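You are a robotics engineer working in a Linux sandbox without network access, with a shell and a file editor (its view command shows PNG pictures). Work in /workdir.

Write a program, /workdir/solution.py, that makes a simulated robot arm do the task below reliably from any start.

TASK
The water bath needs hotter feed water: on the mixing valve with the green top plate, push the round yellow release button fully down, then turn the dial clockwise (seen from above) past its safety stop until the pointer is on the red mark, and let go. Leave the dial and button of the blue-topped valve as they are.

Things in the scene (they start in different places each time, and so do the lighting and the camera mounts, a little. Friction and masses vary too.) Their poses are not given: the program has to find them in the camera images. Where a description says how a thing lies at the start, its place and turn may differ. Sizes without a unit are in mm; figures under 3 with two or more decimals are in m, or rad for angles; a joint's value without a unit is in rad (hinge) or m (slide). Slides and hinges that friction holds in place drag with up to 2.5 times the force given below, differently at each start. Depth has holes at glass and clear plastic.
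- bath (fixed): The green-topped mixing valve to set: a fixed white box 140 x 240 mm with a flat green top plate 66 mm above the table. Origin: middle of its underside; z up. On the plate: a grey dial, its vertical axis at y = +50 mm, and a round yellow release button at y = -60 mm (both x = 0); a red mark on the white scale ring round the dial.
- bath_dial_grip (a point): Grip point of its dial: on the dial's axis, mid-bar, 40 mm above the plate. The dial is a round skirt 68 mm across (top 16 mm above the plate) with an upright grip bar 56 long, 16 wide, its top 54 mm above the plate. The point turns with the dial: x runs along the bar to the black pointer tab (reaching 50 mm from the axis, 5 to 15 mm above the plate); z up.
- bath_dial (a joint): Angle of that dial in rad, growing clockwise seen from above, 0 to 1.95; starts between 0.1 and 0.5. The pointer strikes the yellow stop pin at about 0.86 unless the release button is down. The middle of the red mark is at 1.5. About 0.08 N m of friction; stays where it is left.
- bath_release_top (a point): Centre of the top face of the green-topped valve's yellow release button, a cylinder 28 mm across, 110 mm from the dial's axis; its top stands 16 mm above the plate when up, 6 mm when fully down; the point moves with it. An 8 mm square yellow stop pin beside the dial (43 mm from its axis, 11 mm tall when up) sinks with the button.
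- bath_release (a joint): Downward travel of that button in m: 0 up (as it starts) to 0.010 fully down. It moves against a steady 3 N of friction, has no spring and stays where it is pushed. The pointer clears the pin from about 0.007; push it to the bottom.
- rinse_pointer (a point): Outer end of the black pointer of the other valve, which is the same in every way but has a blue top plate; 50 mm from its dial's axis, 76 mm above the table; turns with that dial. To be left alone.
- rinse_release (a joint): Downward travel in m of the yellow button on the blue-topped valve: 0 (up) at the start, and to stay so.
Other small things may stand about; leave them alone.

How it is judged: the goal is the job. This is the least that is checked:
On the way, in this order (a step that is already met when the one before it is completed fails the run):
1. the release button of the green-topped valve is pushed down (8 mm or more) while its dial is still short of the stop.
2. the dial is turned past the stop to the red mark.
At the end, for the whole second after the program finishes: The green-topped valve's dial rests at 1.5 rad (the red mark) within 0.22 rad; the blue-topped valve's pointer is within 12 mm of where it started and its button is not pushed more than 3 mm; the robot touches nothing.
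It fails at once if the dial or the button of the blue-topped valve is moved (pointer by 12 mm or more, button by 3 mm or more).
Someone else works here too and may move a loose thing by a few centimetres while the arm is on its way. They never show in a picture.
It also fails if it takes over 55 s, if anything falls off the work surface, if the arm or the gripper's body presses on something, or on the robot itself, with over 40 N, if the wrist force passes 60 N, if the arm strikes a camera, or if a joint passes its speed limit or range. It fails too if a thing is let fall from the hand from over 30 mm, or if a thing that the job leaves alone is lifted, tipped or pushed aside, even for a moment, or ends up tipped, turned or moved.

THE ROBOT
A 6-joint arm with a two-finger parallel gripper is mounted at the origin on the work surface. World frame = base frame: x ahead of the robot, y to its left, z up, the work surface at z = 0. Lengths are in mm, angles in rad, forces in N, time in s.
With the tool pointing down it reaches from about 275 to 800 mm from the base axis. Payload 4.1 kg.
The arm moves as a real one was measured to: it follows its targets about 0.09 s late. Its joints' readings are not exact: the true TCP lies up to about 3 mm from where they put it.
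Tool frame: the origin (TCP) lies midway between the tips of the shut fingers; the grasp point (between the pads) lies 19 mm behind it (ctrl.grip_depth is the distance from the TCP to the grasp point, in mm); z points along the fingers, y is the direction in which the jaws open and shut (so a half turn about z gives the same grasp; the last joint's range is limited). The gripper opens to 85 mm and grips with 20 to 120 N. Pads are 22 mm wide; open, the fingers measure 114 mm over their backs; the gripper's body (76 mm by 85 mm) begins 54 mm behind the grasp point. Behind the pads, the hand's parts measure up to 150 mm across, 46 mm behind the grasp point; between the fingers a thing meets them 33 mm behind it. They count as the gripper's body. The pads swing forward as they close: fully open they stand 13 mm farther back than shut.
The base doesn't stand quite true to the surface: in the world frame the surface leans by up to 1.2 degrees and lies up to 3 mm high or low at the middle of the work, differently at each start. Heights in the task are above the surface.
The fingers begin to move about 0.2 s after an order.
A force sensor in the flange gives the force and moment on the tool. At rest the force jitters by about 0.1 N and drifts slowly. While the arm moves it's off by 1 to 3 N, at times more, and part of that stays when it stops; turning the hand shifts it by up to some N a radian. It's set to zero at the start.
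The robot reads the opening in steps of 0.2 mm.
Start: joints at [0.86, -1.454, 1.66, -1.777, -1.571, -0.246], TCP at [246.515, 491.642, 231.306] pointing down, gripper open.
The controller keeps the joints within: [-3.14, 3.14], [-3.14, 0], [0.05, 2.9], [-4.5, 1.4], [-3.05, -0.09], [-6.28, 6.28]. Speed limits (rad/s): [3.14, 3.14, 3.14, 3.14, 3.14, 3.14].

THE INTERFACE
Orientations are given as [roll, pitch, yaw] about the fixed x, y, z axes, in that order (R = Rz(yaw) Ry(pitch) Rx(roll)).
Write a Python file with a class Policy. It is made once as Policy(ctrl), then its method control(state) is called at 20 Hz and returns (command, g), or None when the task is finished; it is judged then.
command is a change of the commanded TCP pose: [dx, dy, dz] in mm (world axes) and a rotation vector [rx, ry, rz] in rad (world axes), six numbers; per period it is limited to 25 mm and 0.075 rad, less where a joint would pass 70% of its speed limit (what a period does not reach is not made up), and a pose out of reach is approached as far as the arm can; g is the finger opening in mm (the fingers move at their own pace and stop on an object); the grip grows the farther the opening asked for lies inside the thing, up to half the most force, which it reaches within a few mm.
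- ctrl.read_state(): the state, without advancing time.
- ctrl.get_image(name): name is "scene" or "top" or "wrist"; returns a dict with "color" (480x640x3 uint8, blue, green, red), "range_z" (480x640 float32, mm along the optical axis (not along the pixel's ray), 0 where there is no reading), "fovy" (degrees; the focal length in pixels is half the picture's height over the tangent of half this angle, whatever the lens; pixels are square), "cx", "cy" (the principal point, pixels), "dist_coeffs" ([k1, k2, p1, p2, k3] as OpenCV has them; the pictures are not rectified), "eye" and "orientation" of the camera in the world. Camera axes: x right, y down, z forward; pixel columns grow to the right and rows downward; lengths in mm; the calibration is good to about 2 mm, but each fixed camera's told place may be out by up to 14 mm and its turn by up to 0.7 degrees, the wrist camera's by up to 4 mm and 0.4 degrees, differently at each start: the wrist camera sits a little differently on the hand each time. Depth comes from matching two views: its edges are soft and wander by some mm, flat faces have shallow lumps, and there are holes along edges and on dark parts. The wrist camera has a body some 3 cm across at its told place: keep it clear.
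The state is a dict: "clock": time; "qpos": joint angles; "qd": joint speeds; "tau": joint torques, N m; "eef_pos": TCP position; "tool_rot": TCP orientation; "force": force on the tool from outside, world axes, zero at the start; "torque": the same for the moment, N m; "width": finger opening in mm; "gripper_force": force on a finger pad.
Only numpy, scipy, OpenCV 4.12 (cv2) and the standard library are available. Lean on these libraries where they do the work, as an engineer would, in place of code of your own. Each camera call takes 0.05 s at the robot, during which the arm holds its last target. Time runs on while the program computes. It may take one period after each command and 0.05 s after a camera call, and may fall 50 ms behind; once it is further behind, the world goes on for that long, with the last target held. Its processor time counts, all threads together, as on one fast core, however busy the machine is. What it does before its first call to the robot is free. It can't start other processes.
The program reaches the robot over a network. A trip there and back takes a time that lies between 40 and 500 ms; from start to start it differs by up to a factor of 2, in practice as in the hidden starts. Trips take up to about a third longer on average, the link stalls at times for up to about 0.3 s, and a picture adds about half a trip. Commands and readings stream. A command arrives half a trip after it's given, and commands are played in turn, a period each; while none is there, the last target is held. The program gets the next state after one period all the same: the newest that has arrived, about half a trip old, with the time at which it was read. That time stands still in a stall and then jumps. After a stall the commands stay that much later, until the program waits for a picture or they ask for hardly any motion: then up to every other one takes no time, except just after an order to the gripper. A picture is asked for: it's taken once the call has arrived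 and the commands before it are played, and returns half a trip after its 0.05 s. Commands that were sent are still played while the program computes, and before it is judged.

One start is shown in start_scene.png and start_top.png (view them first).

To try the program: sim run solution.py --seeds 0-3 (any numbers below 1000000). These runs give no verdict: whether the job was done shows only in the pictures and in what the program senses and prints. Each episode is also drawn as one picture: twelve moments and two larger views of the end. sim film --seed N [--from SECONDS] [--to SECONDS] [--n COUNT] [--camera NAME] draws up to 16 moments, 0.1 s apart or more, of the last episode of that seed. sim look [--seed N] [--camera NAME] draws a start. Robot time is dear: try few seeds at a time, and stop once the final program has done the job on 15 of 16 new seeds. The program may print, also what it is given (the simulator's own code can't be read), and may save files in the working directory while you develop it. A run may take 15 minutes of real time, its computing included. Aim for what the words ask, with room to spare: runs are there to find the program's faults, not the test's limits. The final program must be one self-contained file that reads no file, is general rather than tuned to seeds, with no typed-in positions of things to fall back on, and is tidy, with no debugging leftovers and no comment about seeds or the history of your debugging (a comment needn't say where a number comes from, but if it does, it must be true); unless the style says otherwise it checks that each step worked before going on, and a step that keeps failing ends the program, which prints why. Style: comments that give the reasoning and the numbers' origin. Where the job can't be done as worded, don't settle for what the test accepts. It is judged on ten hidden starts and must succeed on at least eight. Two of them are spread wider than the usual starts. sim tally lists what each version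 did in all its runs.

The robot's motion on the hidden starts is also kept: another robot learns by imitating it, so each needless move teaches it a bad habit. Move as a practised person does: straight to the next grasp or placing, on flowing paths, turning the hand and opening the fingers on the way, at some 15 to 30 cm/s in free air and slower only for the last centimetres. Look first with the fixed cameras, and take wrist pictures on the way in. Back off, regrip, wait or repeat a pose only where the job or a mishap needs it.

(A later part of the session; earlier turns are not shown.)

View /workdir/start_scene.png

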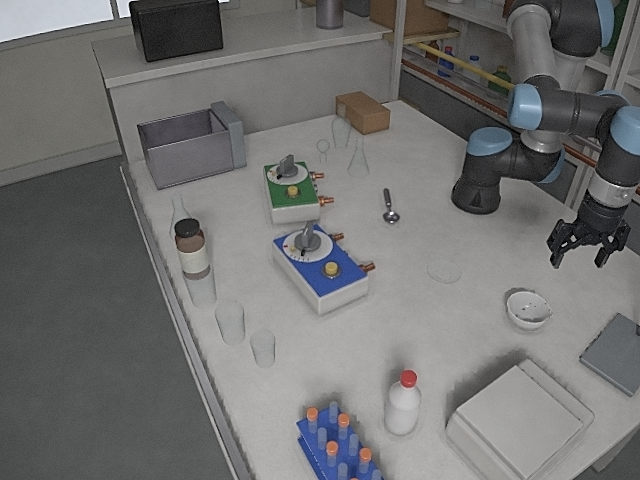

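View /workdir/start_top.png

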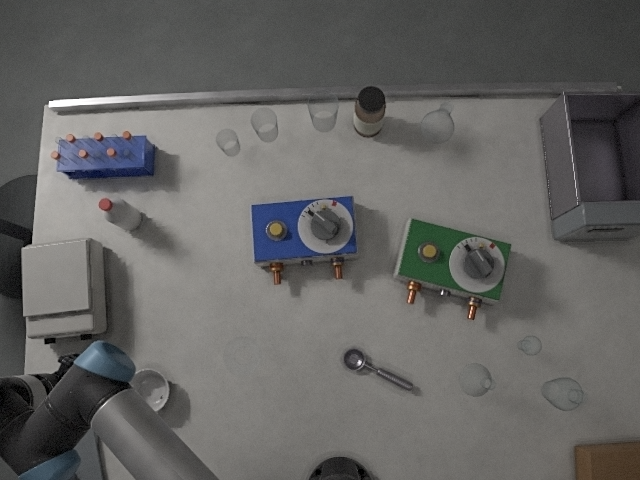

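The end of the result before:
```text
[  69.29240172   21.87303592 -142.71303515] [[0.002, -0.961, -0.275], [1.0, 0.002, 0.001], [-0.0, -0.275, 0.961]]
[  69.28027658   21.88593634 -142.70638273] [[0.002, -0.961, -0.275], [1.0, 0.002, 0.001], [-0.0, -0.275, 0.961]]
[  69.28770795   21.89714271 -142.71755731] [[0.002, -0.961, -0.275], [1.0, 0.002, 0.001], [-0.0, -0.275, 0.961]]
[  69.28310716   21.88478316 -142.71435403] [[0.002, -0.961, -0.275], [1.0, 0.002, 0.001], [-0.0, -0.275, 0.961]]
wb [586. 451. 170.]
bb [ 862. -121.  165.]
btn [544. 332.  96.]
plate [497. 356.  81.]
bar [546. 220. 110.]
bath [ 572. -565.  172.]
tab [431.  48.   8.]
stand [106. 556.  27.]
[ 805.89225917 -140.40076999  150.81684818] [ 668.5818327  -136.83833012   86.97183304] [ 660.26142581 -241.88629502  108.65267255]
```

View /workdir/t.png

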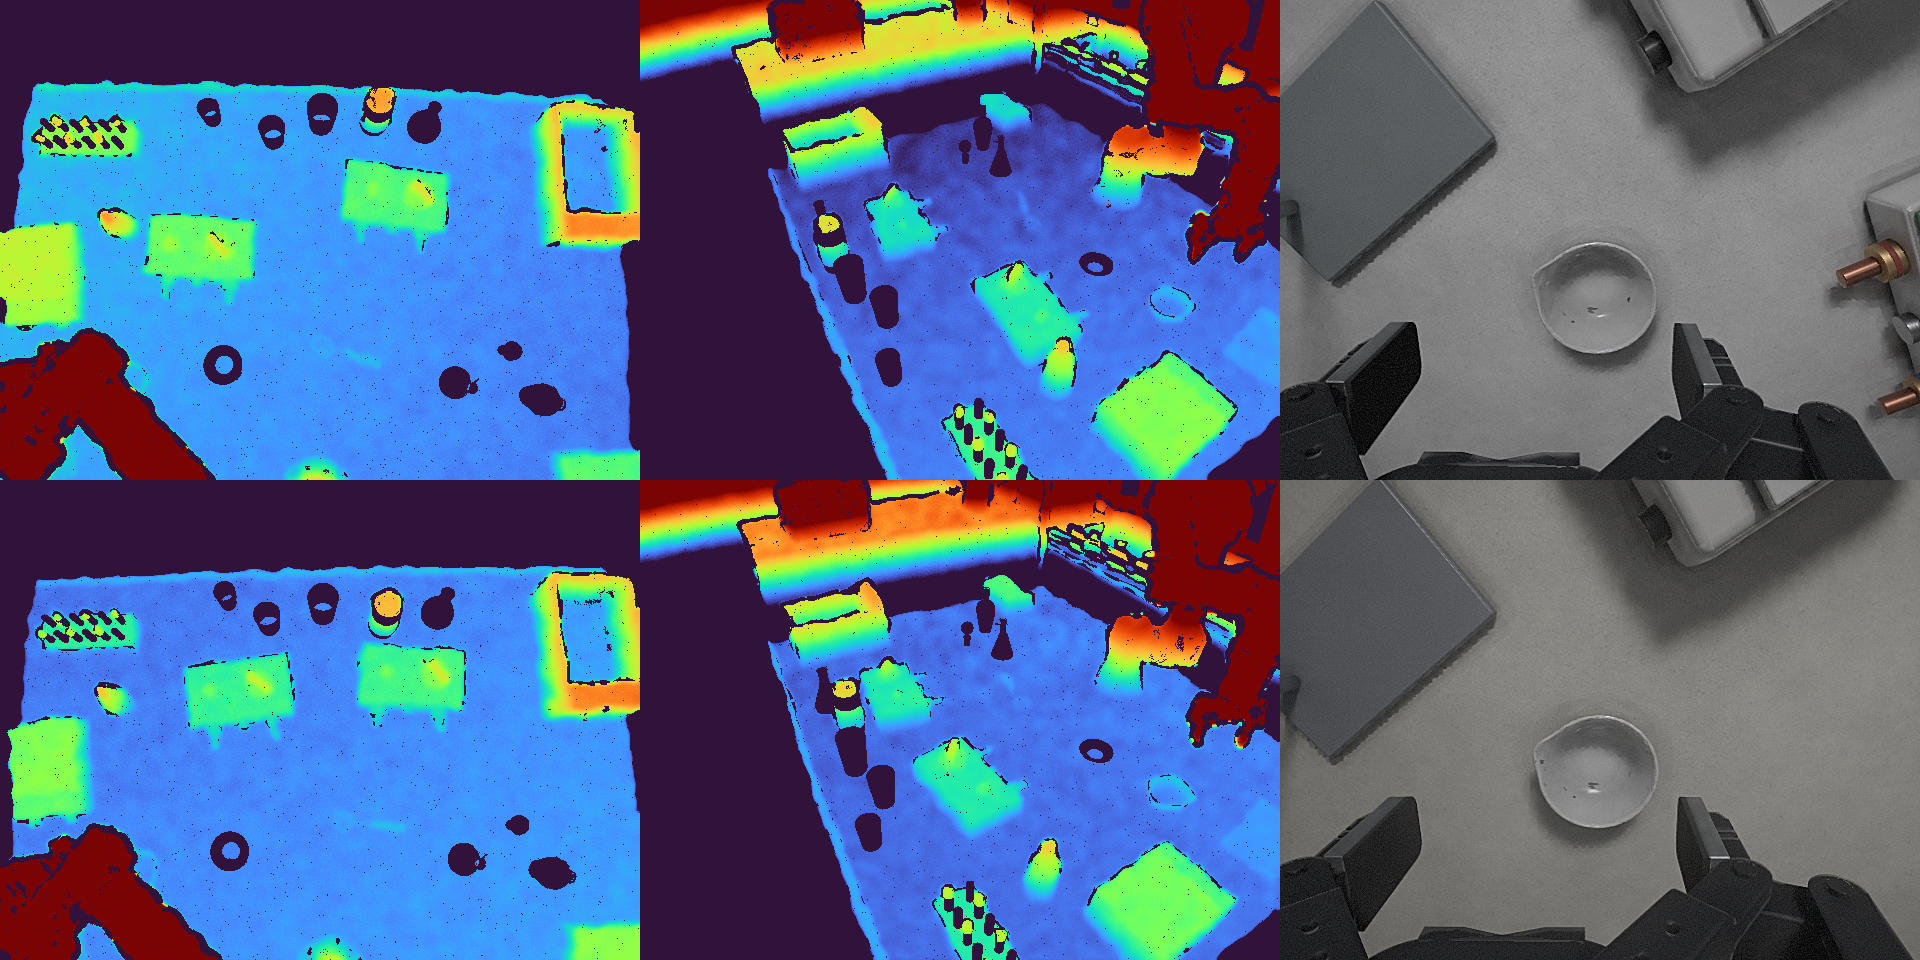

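```bash
cd /workdir; cat > v3.py <<'E'
import pickle,cv2,numpy as np
D=[pickle.load(open(f'data/cap{i}.pkl','rb')) for i in range(12)]
t=[]
for d in D:
    c=d['wrist']['color'];t.append(cv2.resize(np.hstack([c[290:480,0:170],c[290:480,370:520]]),None,fx=2,fy=2,interpolation=cv2.INTER_CUBIC))
im=np.vstack([np.hstack(t[r*3:r*3+3]) for r in range(4)])
cv2.imwrite('t.png',(255*(im/255.)**.6).astype('u1'))
for d in D: print(d['wrist']['range_z'][350,120],d['wrist']['range_z'][350,405],d['st']['width'])
E
python3 v3.py
cat > cap2.py <<'E'
import pickle,os,numpy as np,cv2
from scipy.spatial.transform import Rotation as Ro
def cloud(im):
    f=240/np.tan(np.radians(im['fovy'])/2);K=np.array([[f,0,im['cx']],[0,f,im['cy']],[0,0,1]])
    u,v=np.meshgrid(np.arange(640.),np.arange(480.))
    n=cv2.undistortPoints(np.stack([u,v],-1).reshape(-1,1,2),K,im['dist_coeffs']).reshape(480,640,2)
    r=np.dstack([n,np.ones((480,640))])@Ro.from_euler('xyz',im['orientation']).as_matrix().T
    return im['eye']+r*im['range_z'][...,None]
class Policy:
    def __init__(s,ctrl): s.c=ctrl;s.g=s.run()
    def control(s,st): s.st=st;return next(s.g,None)
    def mv(s,p,y,T,g):
        n=int(T*20);t=np.linspace(0,1,n+1);w=np.diff(t**3*(10-15*t+6*t*t))
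        dp=p-s.p;dy=y-s.y;s.p=p;s.y=y
        for k in w: yield np.r_[dp*k,0,0,dy*k],g
    def run(s):
        s.p=s.st['eef_pos'].copy();s.y=s.st['tool_rot'][2]
        d={'top':s.c.get_image('top'),'w0':s.c.get_image('wrist'),'st0':s.st}
        im=d['top'];h=cv2.cvtColor(im['color'],cv2.COLOR_BGR2HSV);P=cloud(im)
        m=((h[...,0]>45)&(h[...,0]<85)&(h[...,1]>90)&(im['range_z']>0))
        n,l,stt,_=cv2.connectedComponentsWithStats(m.astype('u1'));q=P[l==1+stt[1:,4].argmax()][:,:2]
        c=np.array(cv2.minAreaRect(q.astype('f4'))[0]);b=cv2.boxPoints(cv2.minAreaRect(q.astype('f4')))
        e=max(b[1]-b[0],b[2]-b[1],key=np.linalg.norm);e/=np.linalg.norm(e);e*=np.sign(e@(c-q.mean(0)))
        yaw=np.arctan2(e[1],e[0])+np.pi/2+.55;btn=c-60*e;x=np.array([np.cos(yaw),np.sin(yaw)])
        yield from s.mv(np.r_[btn-30*x,195],yaw,3,0)
        d['w1']=s.c.get_image('wrist');d['st1']=s.c.read_state()
        yield from s.mv(np.r_[c+50*e,150],yaw,1.2,45)
        d['w2']=s.c.get_image('wrist');d['st2']=s.c.read_state()
        pickle.dump(d,open('data/w%d.pkl'%len([f for f in os.listdir('data') if f[0]=='w']),'wb'))
E
sim run cap2.py --seeds 2-4
python3 -c "
import pickle,cv2,numpy as np
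D=[pickle.load(open(f'data/w{i}.pkl','rb')) for i in range(3)]
def dm(im): return cv2.applyColorMap(np.clip((im['range_z']-100)/280*255,0,255).astype('u1'),cv2.COLORMAP_TURBO)
cv2.imwrite('t2.png',np.vstack([np.hstack([d['w1']['color'],dm(d['w1']),d['w2']['color']]) for d in D]))"
```

View /workdir/t.png

View /workdir/t2.png

```text
131.25816 123.43167 85.34
133.25491 114.940796 85.34
132.02534 123.31997 85.34
131.20157 116.78704 85.34
137.33635 118.82739 85.34
131.52303 123.58548 85.34
129.24788 124.36057 85.34
137.27106 117.22626 85.34
133.46443 117.73063 85.34
130.75288 125.89629 85.34
138.25322 121.65482 85.34
132.47768 0.0 85.34
seed 2: ran (6.47 s)
  peaks (forces smoothed over 0.04 s; joint_speed as a share of its limit): {'wrist_N': 0.57, 'joint_speed': 0.09}
seed 3: ran (6.68 s)
  peaks (forces smoothed over 0.04 s; joint_speed as a share of its limit): {'wrist_N': 0.74, 'joint_speed': 0.35}
seed 4: ran (6.66 s)
  peaks (forces smoothed over 0.04 s; joint_speed as a share of its limit): {'wrist_N': 1.04, 'joint_speed': 0.1}
seed 2 drawn, picture: /workdir/pics/film_15_2.png
seed 3 drawn, picture: /workdir/pics/film_15_3.png
seed 4 drawn, picture: /workdir/pics/film_15_4.png
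3 run
```

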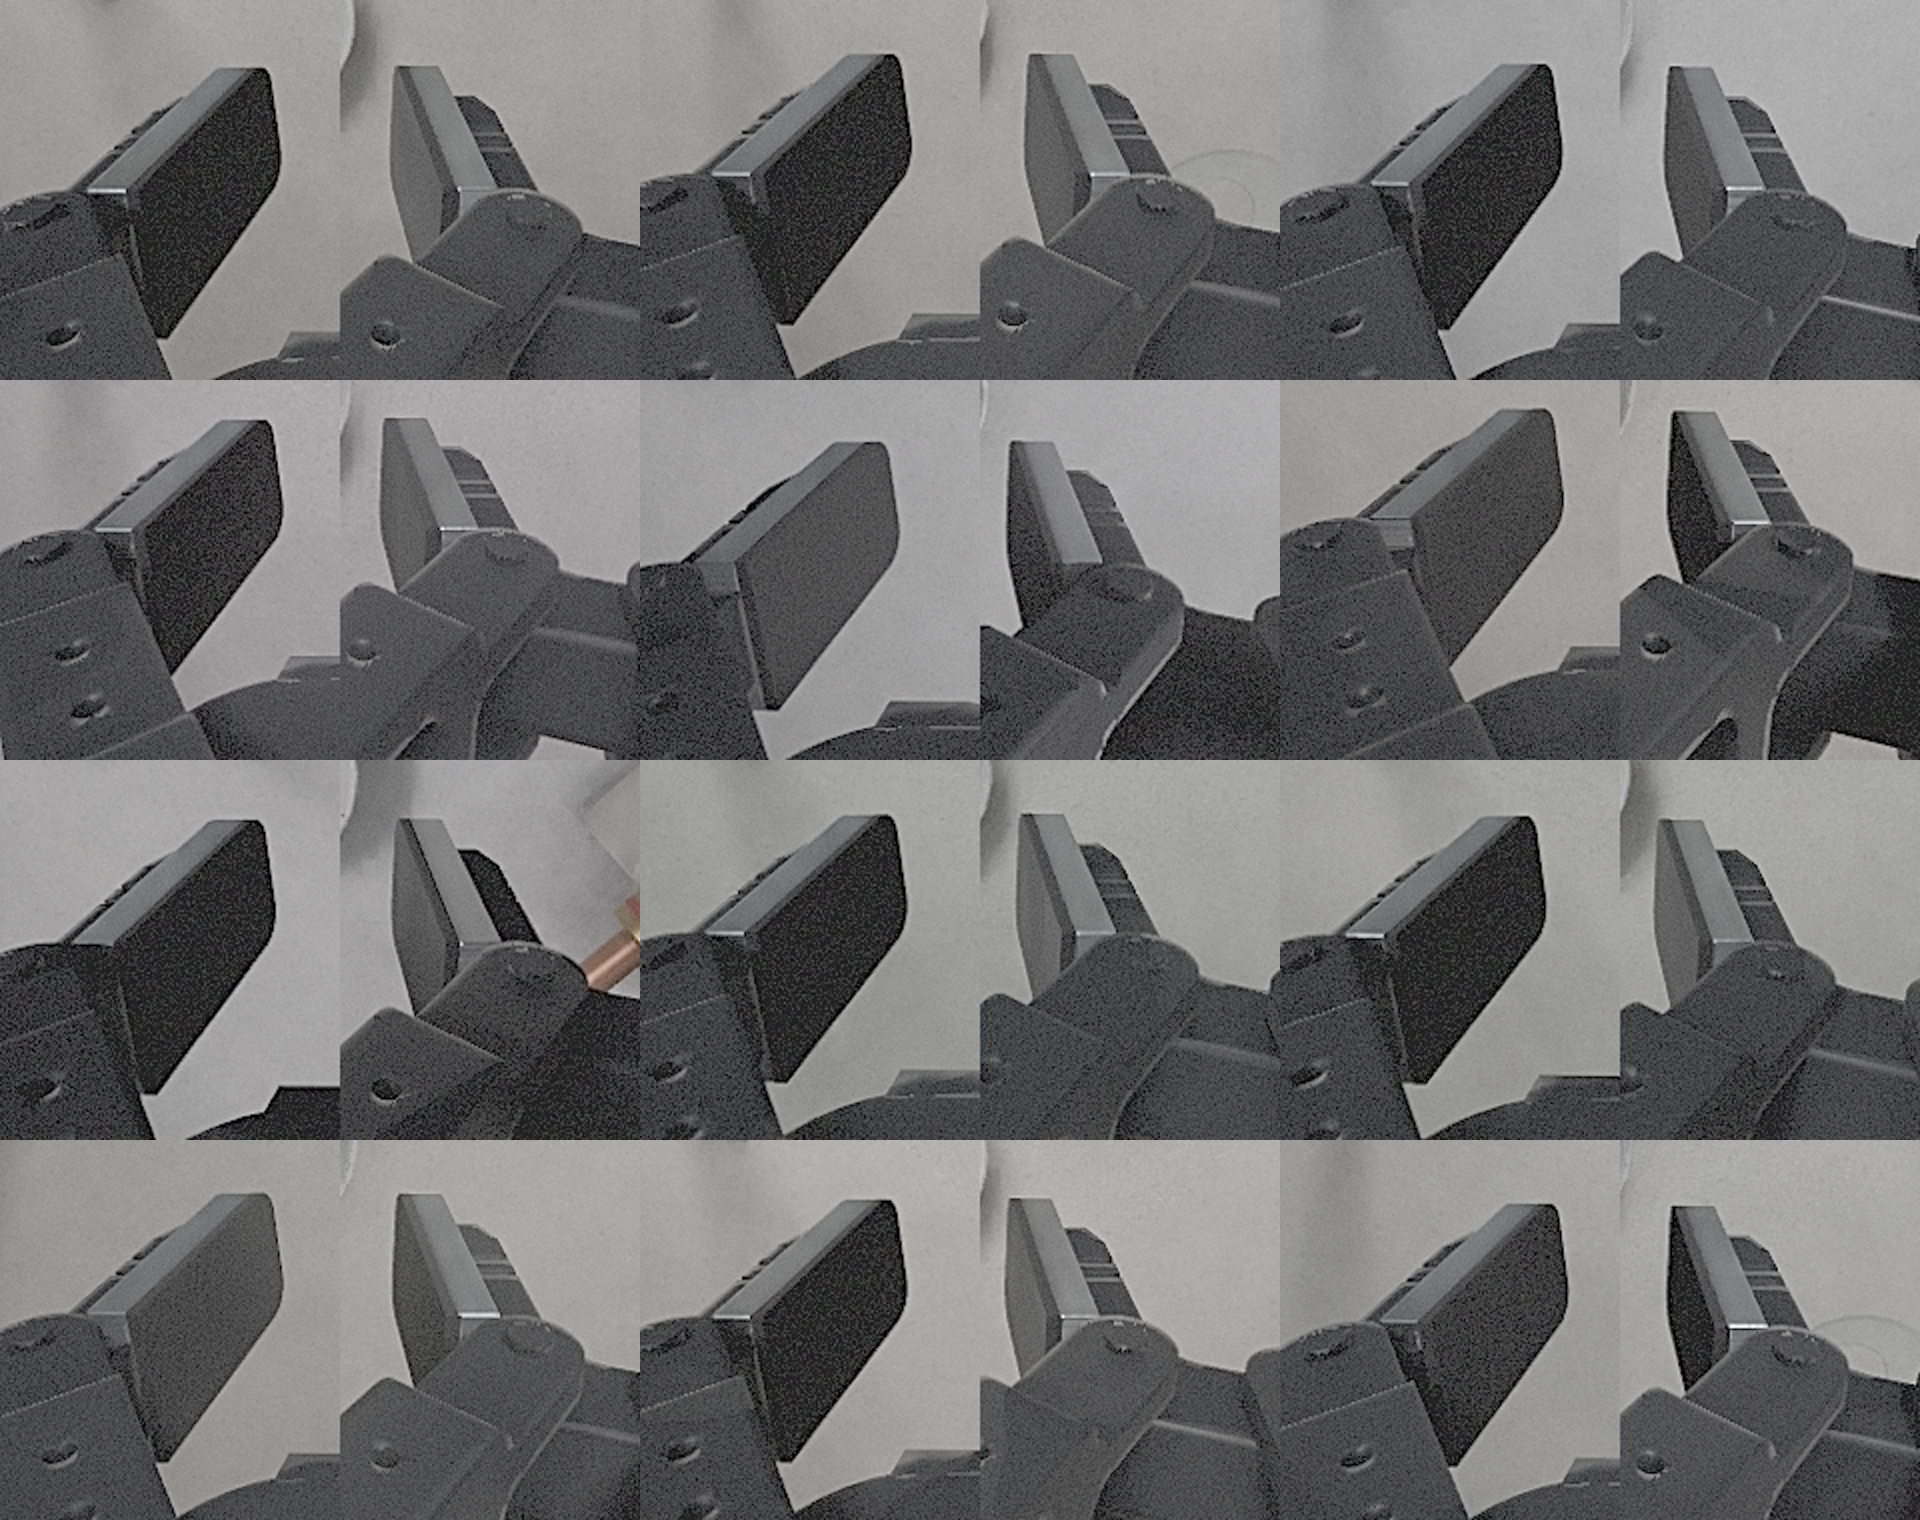

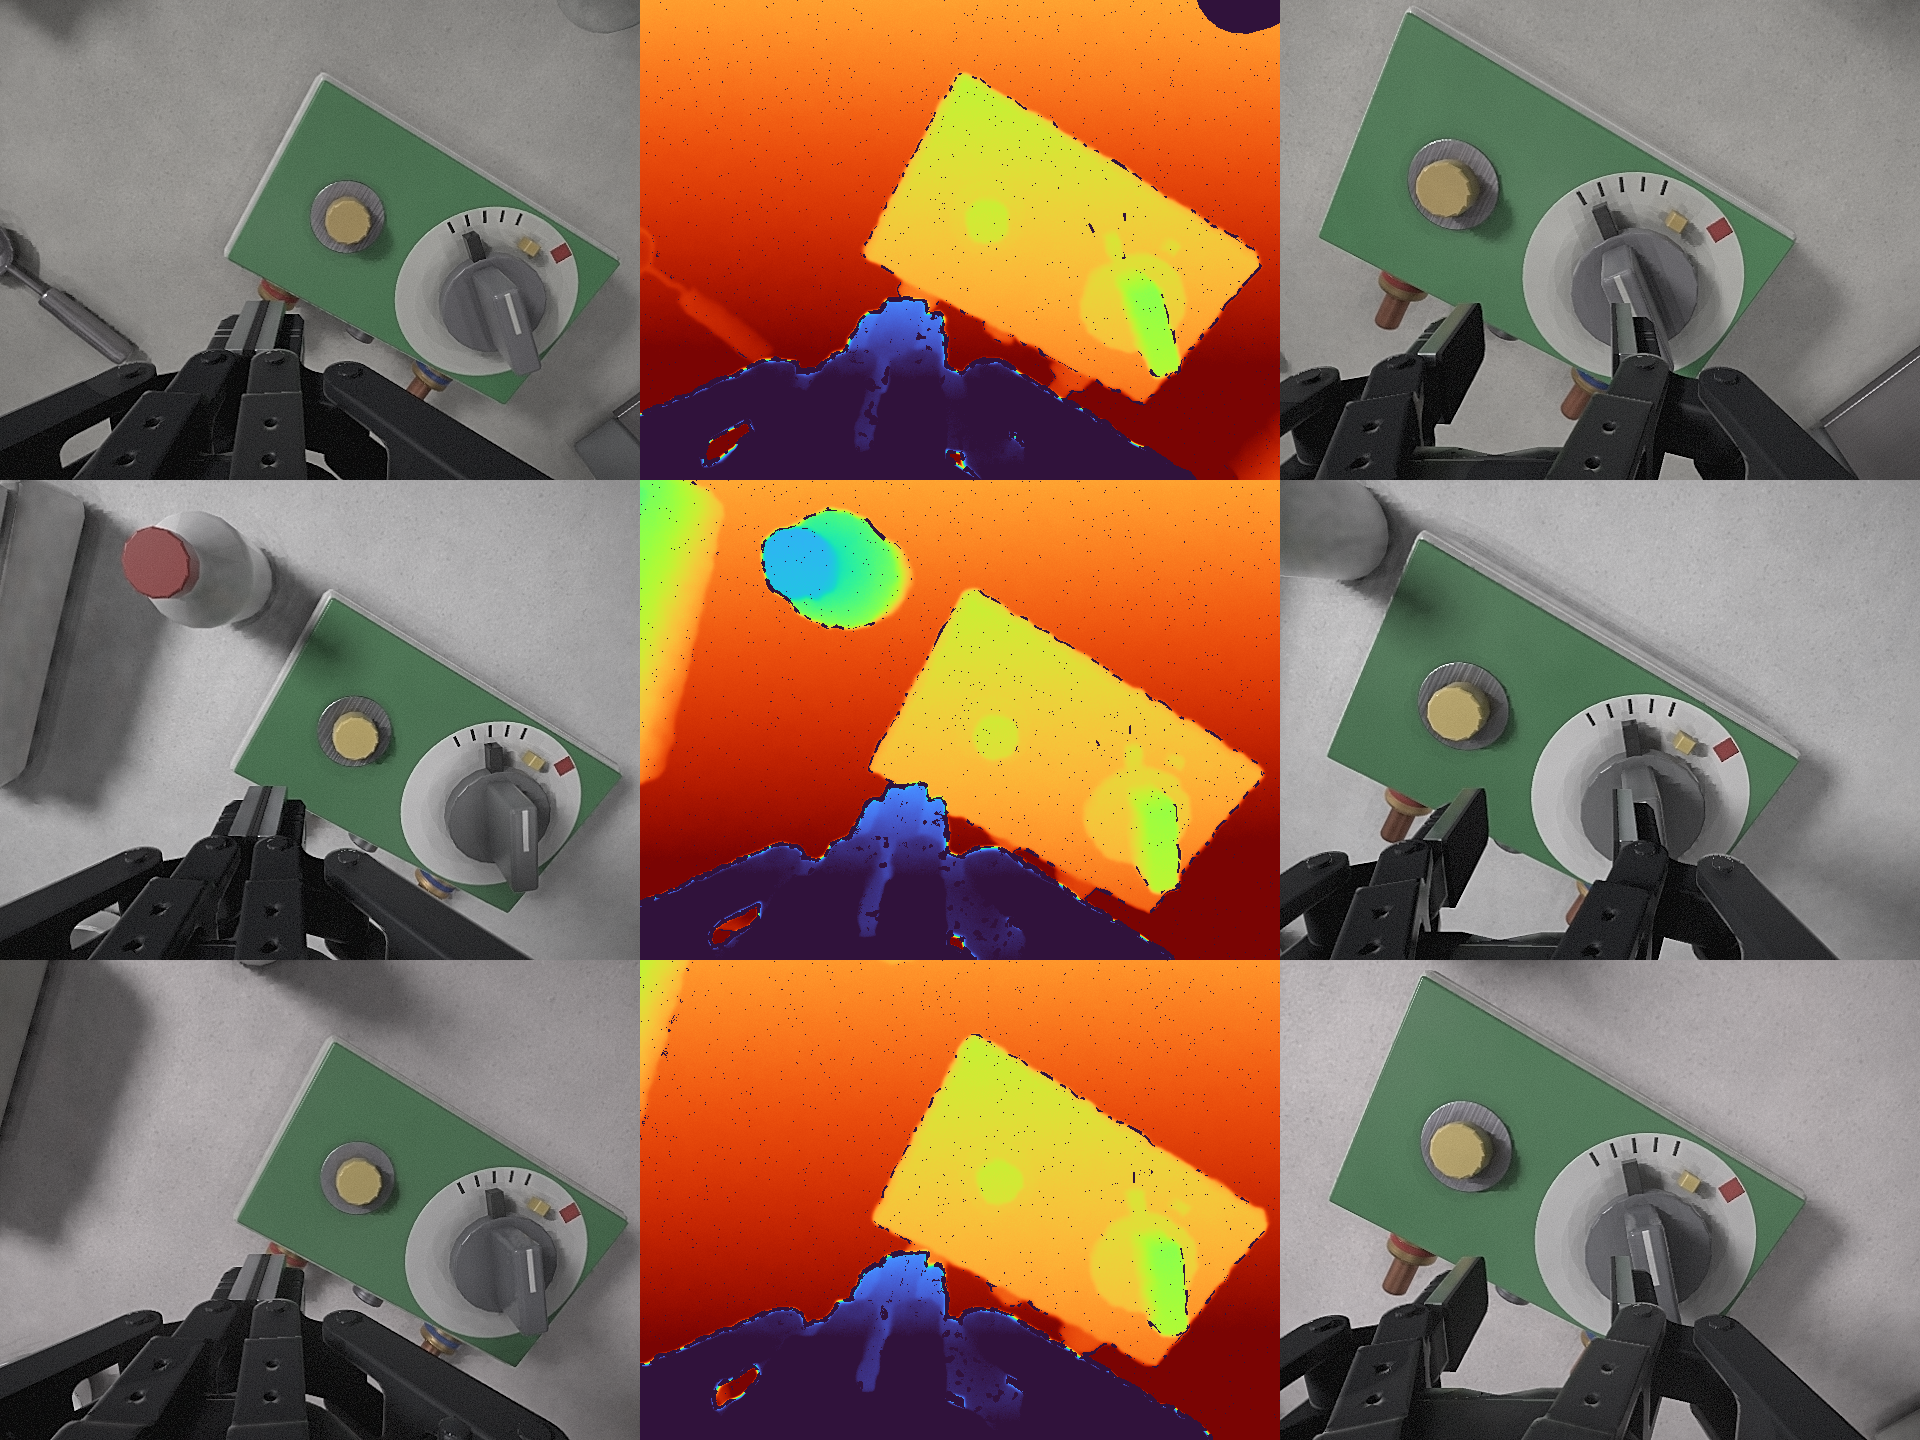

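```bash
cd /workdir; cat > per.py <<'E'
import cv2
import numpy as np
from scipy import ndimage, optimize
from scipy.spatial.transform import Rotation
class Camera:
    def __init__(self, picture):
        self.bgr = picture["color"]
        self.depth = picture["range_z"]
        f = self.depth.shape[0] / 2 / np.tan(np.radians(picture["fovy"]) / 2)
        self.K = np.array([[f, 0, picture["cx"]], [0, f, picture["cy"]], [0, 0, 1]])
        self.dist = np.asarray(picture["dist_coeffs"], float)
        self.eye = np.array(picture["eye"], float)
        self.R = Rotation.from_euler("xyz", picture["orientation"]).as_matrix()
    def rays(self, uv):
        xy = cv2.undistortPoints(np.asarray(uv, float).reshape(-1, 1, 2), self.K, self.dist)[:, 0]
        return np.c_[xy, np.ones(len(xy))] @ self.R.T
    def project(self, points):
        local = (points.reshape(-1,3) - self.eye) @ self.R
        return cv2.projectPoints(local, np.zeros(3), np.zeros(3), self.K, self.dist)[0][:, 0]
E
cat > c1.py <<'E'
from per import *
import pickle,time
D=[pickle.load(open(f'data/cap{i}.pkl','rb')) for i in range(12)]
def edges(w,zt=-13.,hx=11.,th=7.5):
    y=w/2
    E=[((hx,-y-1.5,zt),(hx,-y-th+1.5,zt),(0,-1)),((8,-y,zt),(-8,-y,zt),(1,0)),((-hx,-y,zt-4),(-hx,-y,zt-24),(.8,.6)),((hx,-y-th,zt-2),(hx,-y-th,zt-10),(-.66,-.75)),
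       ((hx,y+1.5,zt),(hx,y+th-1.5,zt),(0,-1)),((8,y,zt),(-8,y,zt),(-1,0)),((-hx,y,zt-4),(-hx,y,zt-14),(-.96,.3)),((hx,y+th,zt-1),(hx,y+th,zt-6),(.9,-.45))]
    return np.vstack([np.linspace(a,b,8) for a,b,n in E]),np.repeat([n for a,b,n in E],8,0)
t=[]
for d in D:
    c=Camera(d['wrist']);st=d['st'];R=Rotation.from_euler('xyz',st['tool_rot']).as_matrix()
    g=cv2.GaussianBlur(np.log(cv2.cvtColor(c.bgr,6)+20.),(0,0),1.0)
    gx,gy=cv2.Sobel(g,-1,1,0)/8,cv2.Sobel(g,-1,0,1)/8
    def sc(dl,*a):
        P,N=edges(st['width'],*a);uv=c.project((P-dl)@R.T+st['eef_pos'])
        s=sum(ndimage.map_coordinates(G,uv.T[::-1],order=1)*N[:,k] for k,G in enumerate((gx,gy)))
        return -np.sqrt(np.clip(s,0,None)+1e-3).mean()
    b=optimize.brute(sc,[slice(-6,6.1,1)]*3,finish=None)
    r=optimize.minimize(lambda p:sc(p[:3],-13,*p[3:]),np.r_[b,11,7.5],method='Powell');print(b,r.x.round(2),round(r.fun,3))
    P,N=edges(st['width'],-13,*r.x[3:]);uv=c.project((P-r.x[:3])@R.T+st['eef_pos'])
    im=cv2.resize((255*(c.bgr/255.)**.6).astype('u1'),None,fx=3,fy=3)
    for p in uv: cv2.circle(im,tuple(((p+.5)*3-.5).round().astype(int)),1,(0,0,255),-1)
    t.append(np.hstack([im[890:1320,150:480],im[890:1320,1120:1400]]))
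cv2.imwrite('t.png',np.vstack([np.hstack(t[r*3:r*3+3]) for r in range(4)]))
E
python3 c1.py
```

View /workdir/t.png

```text
[ 4. -2.  3.] [ 3.43 -2.02  2.31 10.17  7.55] -0.481
[ 2. -1.  3.] [ 1.   -0.89  2.68 10.13  7.55] -0.498
[ 4. -1.  3.] [ 3.49 -1.12  3.34 10.77  6.81] -0.449
[ 1. -1. -2.] [ 0.59 -0.82 -2.18 10.23  7.5 ] -0.505
[3. 2. 2.] [ 2.73  1.88  1.93 10.25  7.48] -0.503
[-1. -2.  0.] [-1.75 -1.81 -0.81 10.02  2.29] -0.578
[ 2. -2.  4.] [ 1.38 -1.98  3.99 10.19  7.6 ] -0.52
[2. 0. 2.] [ 1.5   0.36  1.77 10.17  7.5 ] -0.488
[2. 1. 4.] [ 1.57  0.84  4.29 10.68  6.92] -0.422
[ 1. -2.  4.] [ 0.99 -2.29  3.45 10.51  7.22] -0.419
[ 4.  2. -1.] [ 3.63  1.74 -0.9  10.24  7.42] -0.513
[ 5. -2.  0.] [ 4.32 -1.96 -0.57 10.    7.37] -0.559
```

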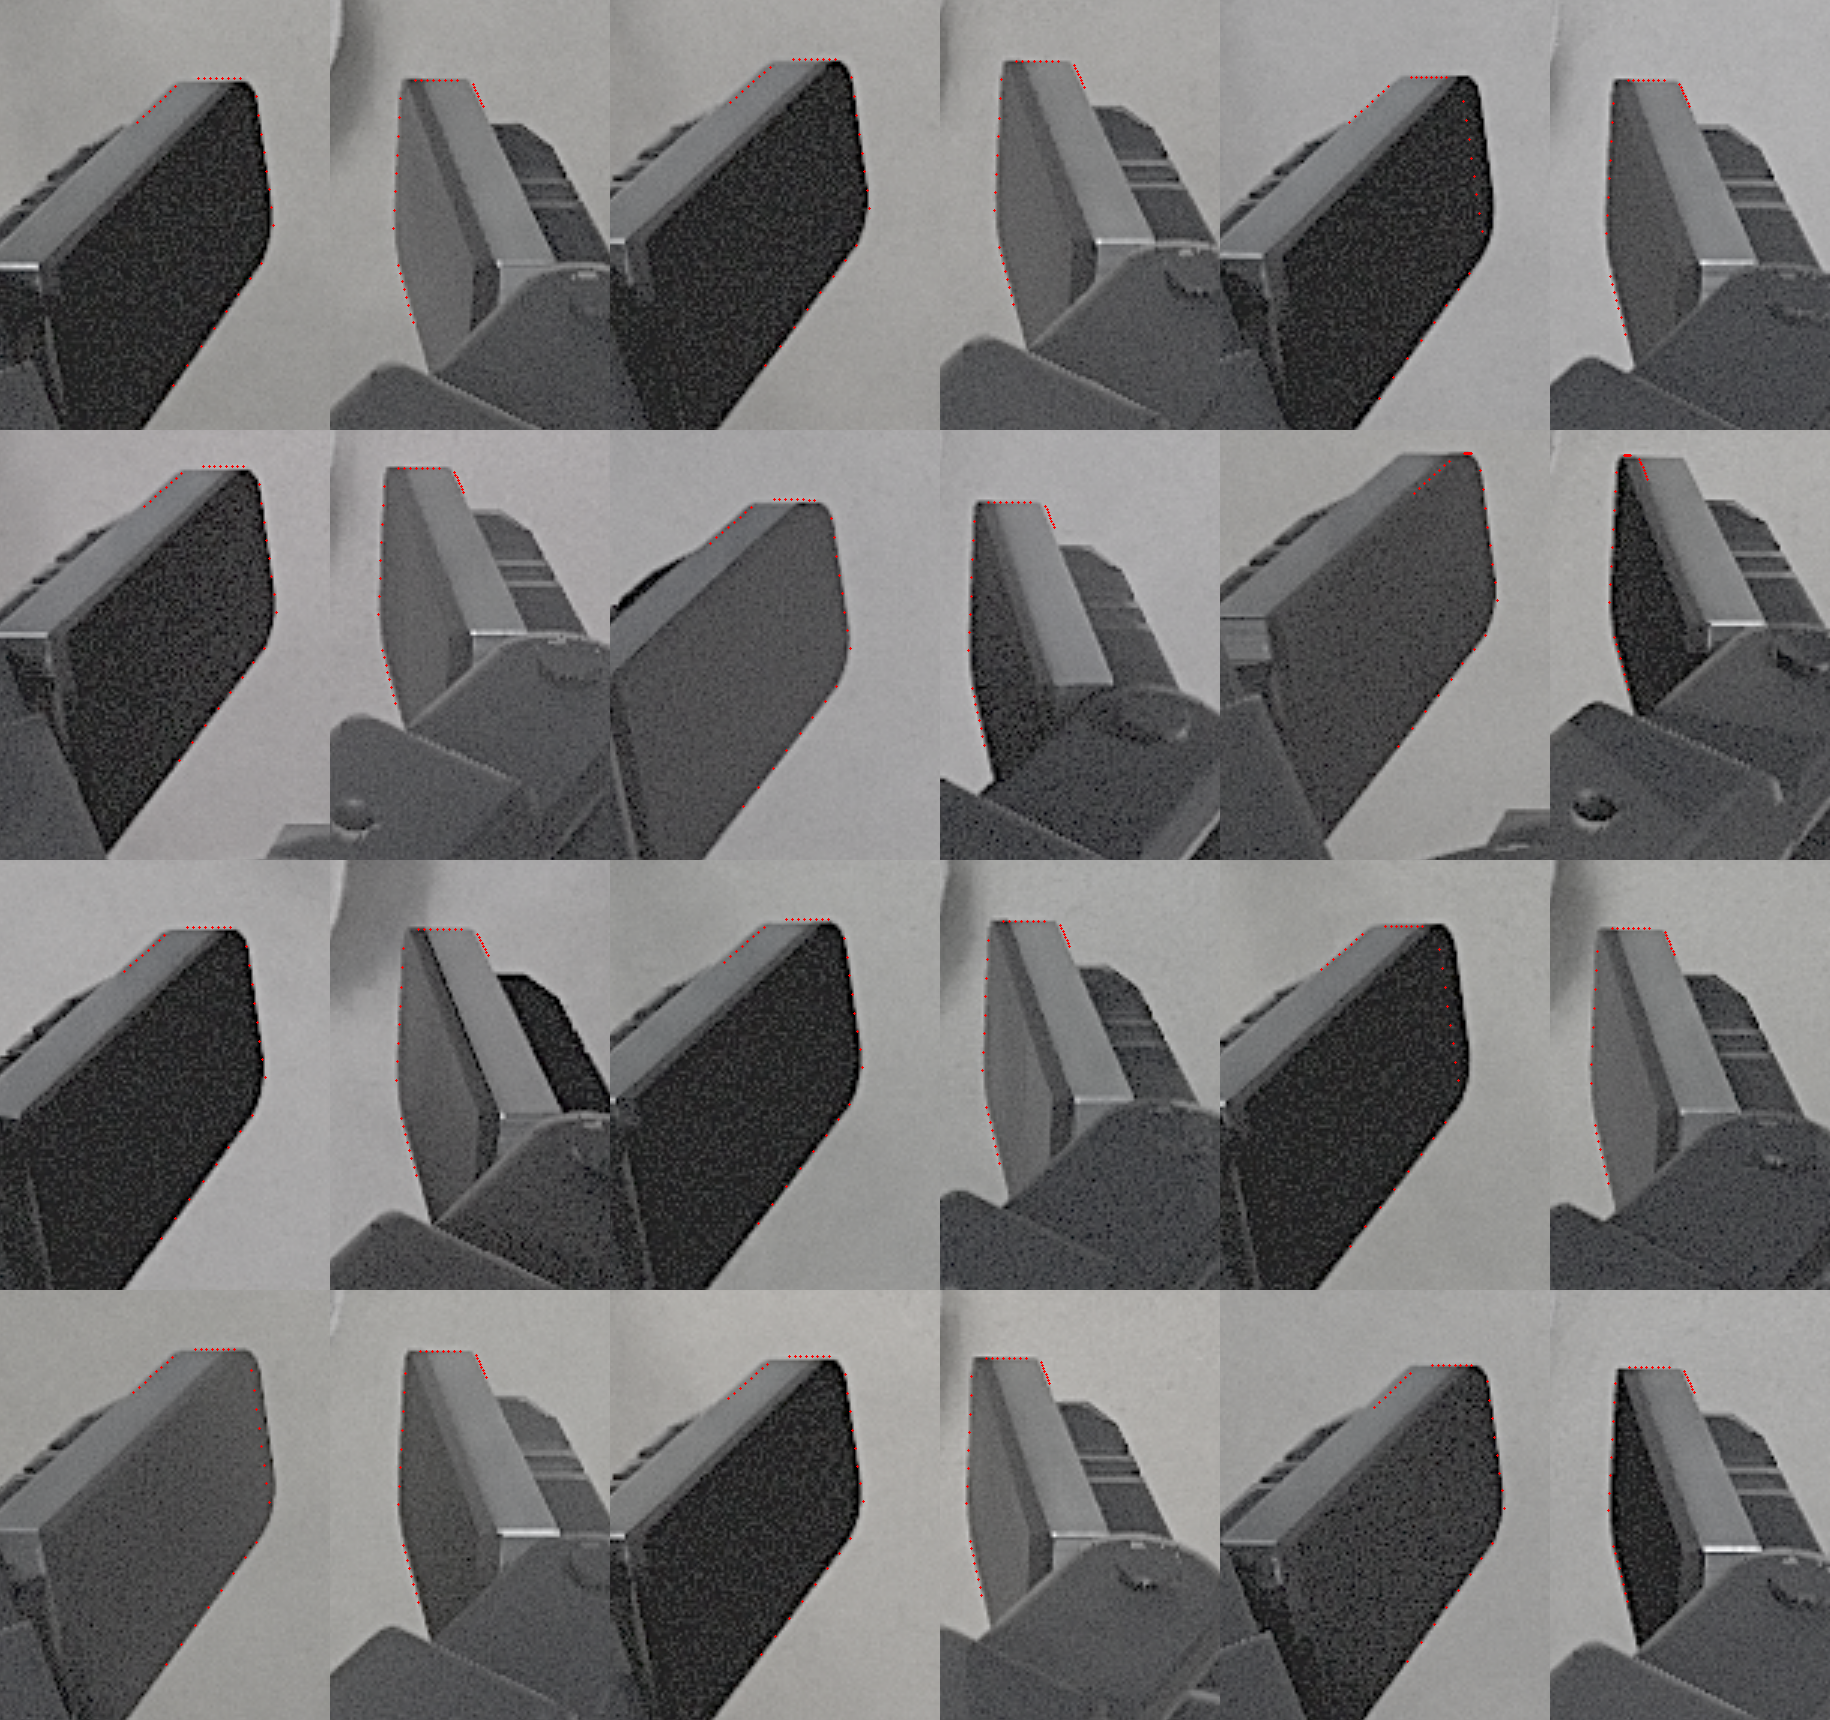

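```bash
cd /workdir; cat > per.py <<'E'
import cv2
import numpy as np
from scipy import ndimage, optimize
from scipy.spatial.transform import Rotation

BUTTON_TO_DIAL = 110.0
BUTTON_UP = 16.0
POINTER_TOP = 15.0
BAR_TOP=54.
UP = np.array([0.0, 0.0, 1.0])

class StepFailed(Exception):
    pass
def wrap(angle):
    return (angle + np.pi) % (2 * np.pi) - np.pi
def bearing(vector):
    return np.arctan2(vector[1], vector[0])
def heading(angle):
    return np.array([np.cos(angle), np.sin(angle), 0.0])

class Picture:
    """A colour and depth picture with the geometry of its camera."""

    def __init__(self, shot, mount=None):
        self.bgr, self.depth = shot["color"], shot["range_z"]
        f = self.depth.shape[0] / 2 / np.tan(np.radians(shot["fovy"]) / 2)
        self.K = np.array([[f, 0, shot["cx"]], [0, f, shot["cy"]], [0, 0, 1]])
        self.dist = np.asarray(shot["dist_coeffs"], float)
        self.eye = np.array(shot["eye"], float)
        self.R = Rotation.from_euler("xyz", shot["orientation"]).as_matrix()
        if mount is not None:
            self.eye += self.R @ mount[:3]
            self.R = self.R @ Rotation.from_rotvec(mount[3] * UP).as_matrix()
        self.hue, self.sat, self.val = cv2.split(
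            cv2.cvtColor(cv2.GaussianBlur(self.bgr, (3, 3), 0), cv2.COLOR_BGR2HSV))

    def colour(self, name):
        low, high, sat = {"green": (45, 88, 60), "yellow": (15, 36, 75), "red": (168, 8, 80)}[name]
        hue = (self.hue.astype(int) - low) % 180 <= (high - low) % 180
        return hue & (self.sat > sat) & (self.val > 30)

    def rays(self, uv):
        xy = cv2.undistortPoints(np.asarray(uv, float).reshape(-1, 1, 2), self.K, self.dist)[:, 0]
        return np.c_[xy, np.ones(len(xy))] @ self.R.T

    def points(self, uv):
        z = self.depth[uv[:, 1], uv[:, 0]]
        return (self.eye + self.rays(uv) * z[:, None])[z > 0]

    def on_plane(self, uv, point, normal):
        rays = self.rays(uv)
        return self.eye + rays * ((point - self.eye) @ normal / (rays @ normal))[:, None]

    def project(self, points):
        local = (points - self.eye) @ self.R
        return cv2.projectPoints(local, np.zeros(3), np.zeros(3), self.K, self.dist)[0][:, 0]

def pixels(mask):
    return np.argwhere(mask)[:, ::-1]

def blobs(mask, least):
    count, labels, stats, _ = cv2.connectedComponentsWithStats(mask.astype(np.uint8))
    area = stats[:, cv2.CC_STAT_AREA]
    return [labels == i for i in sorted(range(1, count), key=lambda i: -area[i]) if area[i] >= least]

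def pad_outline(width,x=10.2,xf=10.2,th=7.5,z=-13.):
    y=width/2
    edges = []
    for side in (-1, 1):
        inner, outer = side * y, side * (y + th)
        edges += [((x, inner + 2 * side, z), (x, outer - side, z)),
                  ((7, inner, z), (-7, inner, z)),
                  ((-xf, inner, z - 4), (-xf, inner, z - 16)),
                  ((x, outer, z - 1), (x, outer, z - 7))]
    points = np.vstack([np.linspace(a, b, 8) for a, b in edges])
    return points

def measure_mount(shot, state,*geo):
    pic = Picture(shot)
    tool = Rotation.from_euler("xyz", state["tool_rot"]).as_matrix()
    outline = pad_outline(state["width"],*geo) @ tool.T + state["eef_pos"]
    local = (outline - pic.eye) @ pic.R
    def seen_at(mount):
        uv, jac = cv2.projectPoints(local - mount[:3], -mount[3] * UP, np.zeros(3), pic.K, pic.dist)
        return uv[:, 0], -jac[:, 3:6].reshape(-1, 2, 3)
    uv, slope = seen_at(np.zeros(4))
    edge = uv.reshape(2, 4, 8, 2)
    along = edge[:, :, -1] - edge[:, :, 0]
    out = along[..., ::-1] * [1, -1] / np.linalg.norm(along, axis=-1, keepdims=True)
    out *= np.sign(np.sum(out * (edge.mean(2) - edge.mean((1, 2))[:, None]), -1))[..., None]
    out = np.repeat(out.reshape(-1, 2), 8, axis=0)
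    grey = np.log(cv2.cvtColor(pic.bgr, cv2.COLOR_BGR2GRAY) + np.float32(20))
    grey = cv2.GaussianBlur(grey, (0, 0), 1.2)
    gx, gy = cv2.Sobel(grey, -1, 1, 0, scale=1 / 8), cv2.Sobel(grey, -1, 0, 1, scale=1 / 8)
    def contrast(uv):
        at = [uv[..., 1], uv[..., 0]]
        rise = (ndimage.map_coordinates(gx, at, order=1) * out[:, 0]
                + ndimage.map_coordinates(gy, at, order=1) * out[:, 1])
        return np.sqrt(np.clip(rise, 0, None) + 1e-3).mean(-1)
    grid = np.mgrid[-7:7.1:0.7, -7:7.1:0.7, -7:7.1:1.4].reshape(3, -1).T
    start = np.r_[grid[contrast(uv + np.einsum("pij,gj->gpi", slope, grid)).argmax()], 0]
    simplex = start + np.vstack([np.zeros(4), np.diag([0.4, 0.4, 0.8, 0.004])])
    fit = optimize.minimize(lambda m: -contrast(seen_at(m)[0]), start, method="Nelder-Mead",
                            options={"initial_simplex": simplex, "xatol": 0.02})
    return fit.x, -fit.fun
E
cat > c2.py <<'E'
from per import *
import pickle,time
D=[pickle.load(open(f'data/cap{i}.pkl','rb')) for i in range(12)]
M=[]
for d in D:
    t=time.time();m,s=measure_mount(d['wrist'],d['st']);t=time.time()-t
    c=Picture(d['wrist']);R=Rotation.from_euler('xyz',d['st']['tool_rot']).as_matrix()
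    M.append(np.r_[R.T@c.R@m[:3],np.degrees(m[3])]);print(M[-1].round(2),round(s,3),round(t,3))
print(np.mean(M,0),np.std(M,0))
for geo in [(10.2,10.2,7.5),(10,10,7.5),(10.5,10.5,7.5),(10.2,10.2,7.2),(10.2,10.2,7.8),(11,11,7.5)]:
    print(geo,np.mean([measure_mount(d['wrist'],d['st'],*geo)[1] for d in D]))
E
python3 c2.py
```

```text
[ 3.28 -1.77  2.28  0.3 ] 0.454 0.087
[ 1.04 -0.84  2.62  0.05] 0.463 0.055
[ 4.33 -1.5   0.29 -0.27] 0.503 0.044
[ 0.52 -0.69 -2.21  0.19] 0.478 0.06
[2.72 1.97 1.77 0.12] 0.478 0.057
[-1.6  -1.95 -0.83 -0.26] 0.512 0.048
[ 1.32 -1.9   3.91  0.11] 0.492 0.06
[1.41 0.5  1.63 0.18] 0.461 0.058
[ 2.32  0.49  1.5  -0.26] 0.468 0.062
[ 1.25 -2.37  1.8   0.01] 0.436 0.056
[ 3.68  1.84 -1.    0.09] 0.486 0.06
[ 4.54 -2.07 -0.53 -0.16] 0.523 0.061
[ 2.06685439 -0.69161152  0.93481791  0.00973128] [1.69156608 1.46971627 1.71001055 0.18848692]
(10.2, 10.2, 7.5) 0.47939150080832377
(10, 10, 7.5) 0.47927947028416895
(10.5, 10.5, 7.5) 0.4637499537957903
(10.2, 10.2, 7.2) 0.4755281373091918
(10.2, 10.2, 7.8) 0.47674929523760684
(11, 11, 7.5) 0.403547903201735
```

```bash
cd /workdir; cat > per2.py <<'E'

def fit_plane(points):
    centre = points.mean(0)
    design = np.c_[points[:, :2] - centre[:2], np.ones(len(points))]
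    keep = np.ones(len(points), bool)
    for _ in range(3):
        a, b, z = np.linalg.lstsq(design[keep], points[keep, 2], rcond=None)[0]
        miss = np.abs(design @ [a, b, z] - points[:, 2])
        keep = miss <= 4 * np.median(miss)
    return np.r_[centre[:2], z], np.array([-a, -b, 1]) / np.linalg.norm([a, b, 1])

def find_plate(pic):
    for mask in blobs(pic.colour("green"), 300):
        inner = pixels(cv2.erode(mask.astype(np.uint8), np.ones((5, 5))))
        cloud = pic.points(inner[::1 + len(inner) // 3000]) if len(inner) else inner
        if len(cloud) < 50 or abs(np.median(cloud[:, 2]) - 66) > 45:
            continue
        point,normal=fit_plane(cloud)
        rim = cv2.findContours(mask.astype(np.uint8), cv2.RETR_LIST, cv2.CHAIN_APPROX_NONE)[0]
        rim = pic.on_plane(np.vstack(rim), point, normal)
        rect=cv2.minAreaRect(rim[:, :2].astype(np.float32))
        corners = cv2.boxPoints(rect)
        short, long = sorted(np.diff(corners[:3], axis=0), key=np.linalg.norm)
        centre=np.r_[rect[0],point[2]]
        axis=np.r_[long/np.linalg.norm(long),0]
        axis*=np.sign(axis@(centre-point))
        return mask,rim,point,normal,centre,axis,rect

def fine(pic):
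    mask,rim,point,normal,centre,axis,rect=find_plate(pic)
    guess=(centre+50*axis)[:2]
    r=np.linalg.norm(rim[:,:2]-guess,axis=1)
    rel=rim-centre
    sel=(abs(r-60)<10)&(rel@axis<105)&(abs(rel@np.cross(UP,axis))<62)
    q=rim[sel,:2]
    fit=optimize.least_squares(lambda p:np.linalg.norm(q-p[:2],axis=1)-p[2],np.r_[guess,60],loss='cauchy',f_scale=.5)
    dial=np.r_[fit.x[:2],point[2]-(fit.x[:2]-point[:2])@normal[:2]/normal[2]]
    y=blobs(pic.colour('yellow'),300)[0]
    yp=pic.points(pixels(cv2.erode(y.astype('u1'),np.ones((13,13)))))
    b=pic.on_plane(pixels(y),point+12*normal,normal).mean(0)
    red=pic.on_plane(pixels(pic.colour('red')),point,normal)-dial
    rr=np.linalg.norm(red,axis=1);red=red[(rr>42)&(rr<62)].mean(0)
    ang=bearing(red)+np.arange(-.5,1.8,.01)
    P=np.array([dial+10*normal+r*heading(a) for a in ang for r in(39,41,43,45)])
    uv=pic.project(P);v=ndimage.map_coordinates(pic.val.astype(float),uv.T[::-1],order=1).reshape(-1,4).mean(1)
    k=ndimage.uniform_filter1d(v,25).argmin()
    return dict(dial=dial,R=fit.x[2],n=np.degrees(normal[:2]),rect=np.array(rect[1]),bd=np.linalg.norm((b-dial)[:2]),b=b,bh=np.median((yp-point)@normal),ax=bearing(axis),ax2=bearing(dial-b),red=wrap(bearing(red)-bearing(dial-b)),rr=np.linalg.norm(red),ang=1.5-(ang[k]-bearing(red)),v=np.array([v[k],np.median(v)]))
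E
cat per.py per2.py > pp.py; cat > c3.py <<'E'
from pp import *
import pickle
np.set_printoptions(precision=2,suppress=True,linewidth=200)
for i in range(12):
    d=pickle.load(open(f'data/cap{i}.pkl','rb'))
    for n in('top','scene'):
        r=find_plate(Picture(d[n]));print(n,r[4],round(bearing(r[5]),2),np.array(r[6][1]),end='  ')
    print()
for i in range(3):
    d=pickle.load(open(f'data/w{i}.pkl','rb'));m,s=measure_mount(d['w0'],d['st0']);print(m,find_plate(Picture(d['top']))[4])
    for k in('w1','w2'): print({a:np.round(b,3).tolist() for a,b in fine(Picture(d[k],m)).items()})
    p=Picture(d['w1'])
    for c in('green','yellow','red'):
        k=blobs(p.colour(c),30)[0];print(c,[np.percentile(x[k],[2,50,98]) for x in(p.hue,p.sat,p.val)])
E
python3 c3.py
```

```text
top [624.61 167.85  75.11] -1.91 [141.28 128.96]  scene [606.13 171.14  74.32] -1.93 [138.64 125.3 ]  
top [ 570.02 -227.34   76.12] -1.32 [129.27 146.57]  scene [ 574.   -217.63   55.77] -1.29 [136.17 140.24]  
top [543.86 317.23  80.06] -1.61 [138.66 127.09]  scene [527.28 330.43  57.  ] -1.61 [142.5  128.67]  
top [537.84 285.95  63.43] -1.54 [127.66 137.16]  scene [540.34 290.36  74.29] -1.52 [129.26 132.82]  
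top [ 521.44 -242.42   59.22] -1.31 [128.21 145.09]  scene [ 537.55 -255.62   51.97] -1.34 [136.96 156.23]  
top [ 608.16 -229.92   49.99] -1.92 [144.11 130.18]  scene [ 624.81 -222.99   71.87] -1.96 [143.16 128.57]  
top [435.08 269.99  70.74] -1.24 [127.3  137.03]  scene [450.8  277.49  69.33] -1.24 [128.28 131.11]  
top [ 618.25 -220.75   68.11] -1.84 [143.01 129.37]  scene [ 608.95 -201.38   66.48] -1.9 [141.61 126.77]  
top [550.94 320.97  67.38] -1.44 [129.55 144.81]  scene [560.85 329.42  64.85] -1.45 [130.11 143.17]  
top [ 670.37 -157.92   67.02] -1.66 [143.19 130.41]  scene [ 654.74 -147.89   57.37] -1.7 [145.07 127.88]  
top [545.92 200.38  60.03] -1.85 [136.18 126.51]  scene [545.78 211.75  66.7 ] -1.86 [135.83 123.99]  
top [508.72 335.81  60.28] -1.58 [137.33 127.69]  scene [521.99 330.3   62.2 ] -1.58 [143.78 129.82]  
[-0.83 -1.69  2.22  0.  ] [ 570.02 -227.34   76.12]
{'dial': [596.03, -305.836, 64.066], 'R': 62.79, 'n': [-1.031, -0.285], 'rect': [127.626, 226.807], 'bd': 109.382, 'b': [568.029, -200.099, 76.09], 'bh': 16.325, 'ax': -1.312000036239624, 'ax2': -1.312, 'red': 1.114, 'rr': 55.598, 'ang': 0.18, 'v': [46.37, 124.469]}
{'dial': [595.45, -306.515, 64.022], 'R': 62.714, 'n': [-1.101, -0.296], 'rect': [128.189, 226.574], 'bd': 109.443, 'b': [567.42, -200.722, 76.031], 'bh': 16.48, 'ax': -1.312000036239624, 'ax2': -1.312, 'red': 1.115, 'rr': 55.609, 'ang': 0.17, 'v': [57.731, 132.616]}
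green [array([64., 65., 66.]), array([68., 83., 91.]), array([ 90., 112., 117.])]
yellow [array([20., 21., 21.]), array([ 78., 101., 105.]), array([ 93., 151., 167.])]
red [array([1., 3., 8.]), array([ 88.3, 124. , 141.7]), array([ 59.3, 102. , 120. ])]
[-1.48 -4.24 -0.92 -0.  ] [543.86 317.23  80.06]
{'dial': [531.612, 221.961, 67.45], 'R': 63.587, 'n': [-0.277, -0.802], 'rect': [228.514, 131.655], 'bd': 110.201, 'b': [534.28, 332.13, 81.006], 'bh': 16.675, 'ax': -1.590000033378601, 'ax2': -1.595, 'red': 1.124, 'rr': 55.98, 'ang': 0.44, 'v': [54.202, 137.207]}
{'dial': [530.77, 222.124, 67.597], 'R': 63.329, 'n': [-0.27, -0.782], 'rect': [227.887, 129.095], 'bd': 110.261, 'b': [533.085, 332.361, 81.114], 'bh': 16.589, 'ax': -1.5920000076293945, 'ax2': -1.592, 'red': 1.119, 'rr': 55.961, 'ang': 0.41, 'v': [51.582, 139.14]}
green [array([65., 66., 66.]), array([67., 85., 89.]), array([ 74., 111., 117.])]
yellow [array([22., 23., 24.]), array([ 77., 105., 107.]), array([ 80., 174., 190.])]
red [array([  0.,   0., 179.]), array([ 87.  , 105.  , 118.46]), array([ 86., 141., 144.])]
[-0.75  0.02 -2.24  0.  ] [537.84 285.95  63.43]
{'dial': [549.867, 226.333, 68.775], 'R': 58.719, 'n': [0.767, 0.139], 'rect': [127.514, 155.577], 'bd': 78.013, 'b': [546.114, 304.256, 80.638], 'bh': 16.602, 'ax': -1.5290000438690186, 'ax2': -1.523, 'red': nan, 'rr': nan, 'ang': nan, 'v': [0.0, 0.0]}
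{'dial': [549.999, 194.279, 68.895], 'R': 63.036, 'n': [0.749, 0.148], 'rect': [127.965, 225.92], 'bd': 110.019, 'b': [545.09, 304.189, 80.675], 'bh': 16.557, 'ax': -1.5269999504089355, 'ax2': -1.526, 'red': 1.121, 'rr': 55.633, 'ang': 0.36, 'v': [65.717, 134.95]}
green [array([64., 65., 66.]), array([66., 76., 82.]), array([ 95., 109., 112.])]
yellow [array([22., 22., 23.]), array([ 78., 100., 103.]), array([ 74., 158., 174.])]
red [array([  0.,   0., 179.]), array([ 87.08, 120.  , 126.  ]), array([ 95.08, 115.  , 123.  ])]
/workdir/pp.py:147: RuntimeWarning: Mean of empty slice.
  rr=np.linalg.norm(red,axis=1);red=red[(rr>42)&(rr<62)].mean(0)
numpy/_core/_methods.py:136: RuntimeWarning: invalid value encountered in divide
  ret = um.true_divide(
```

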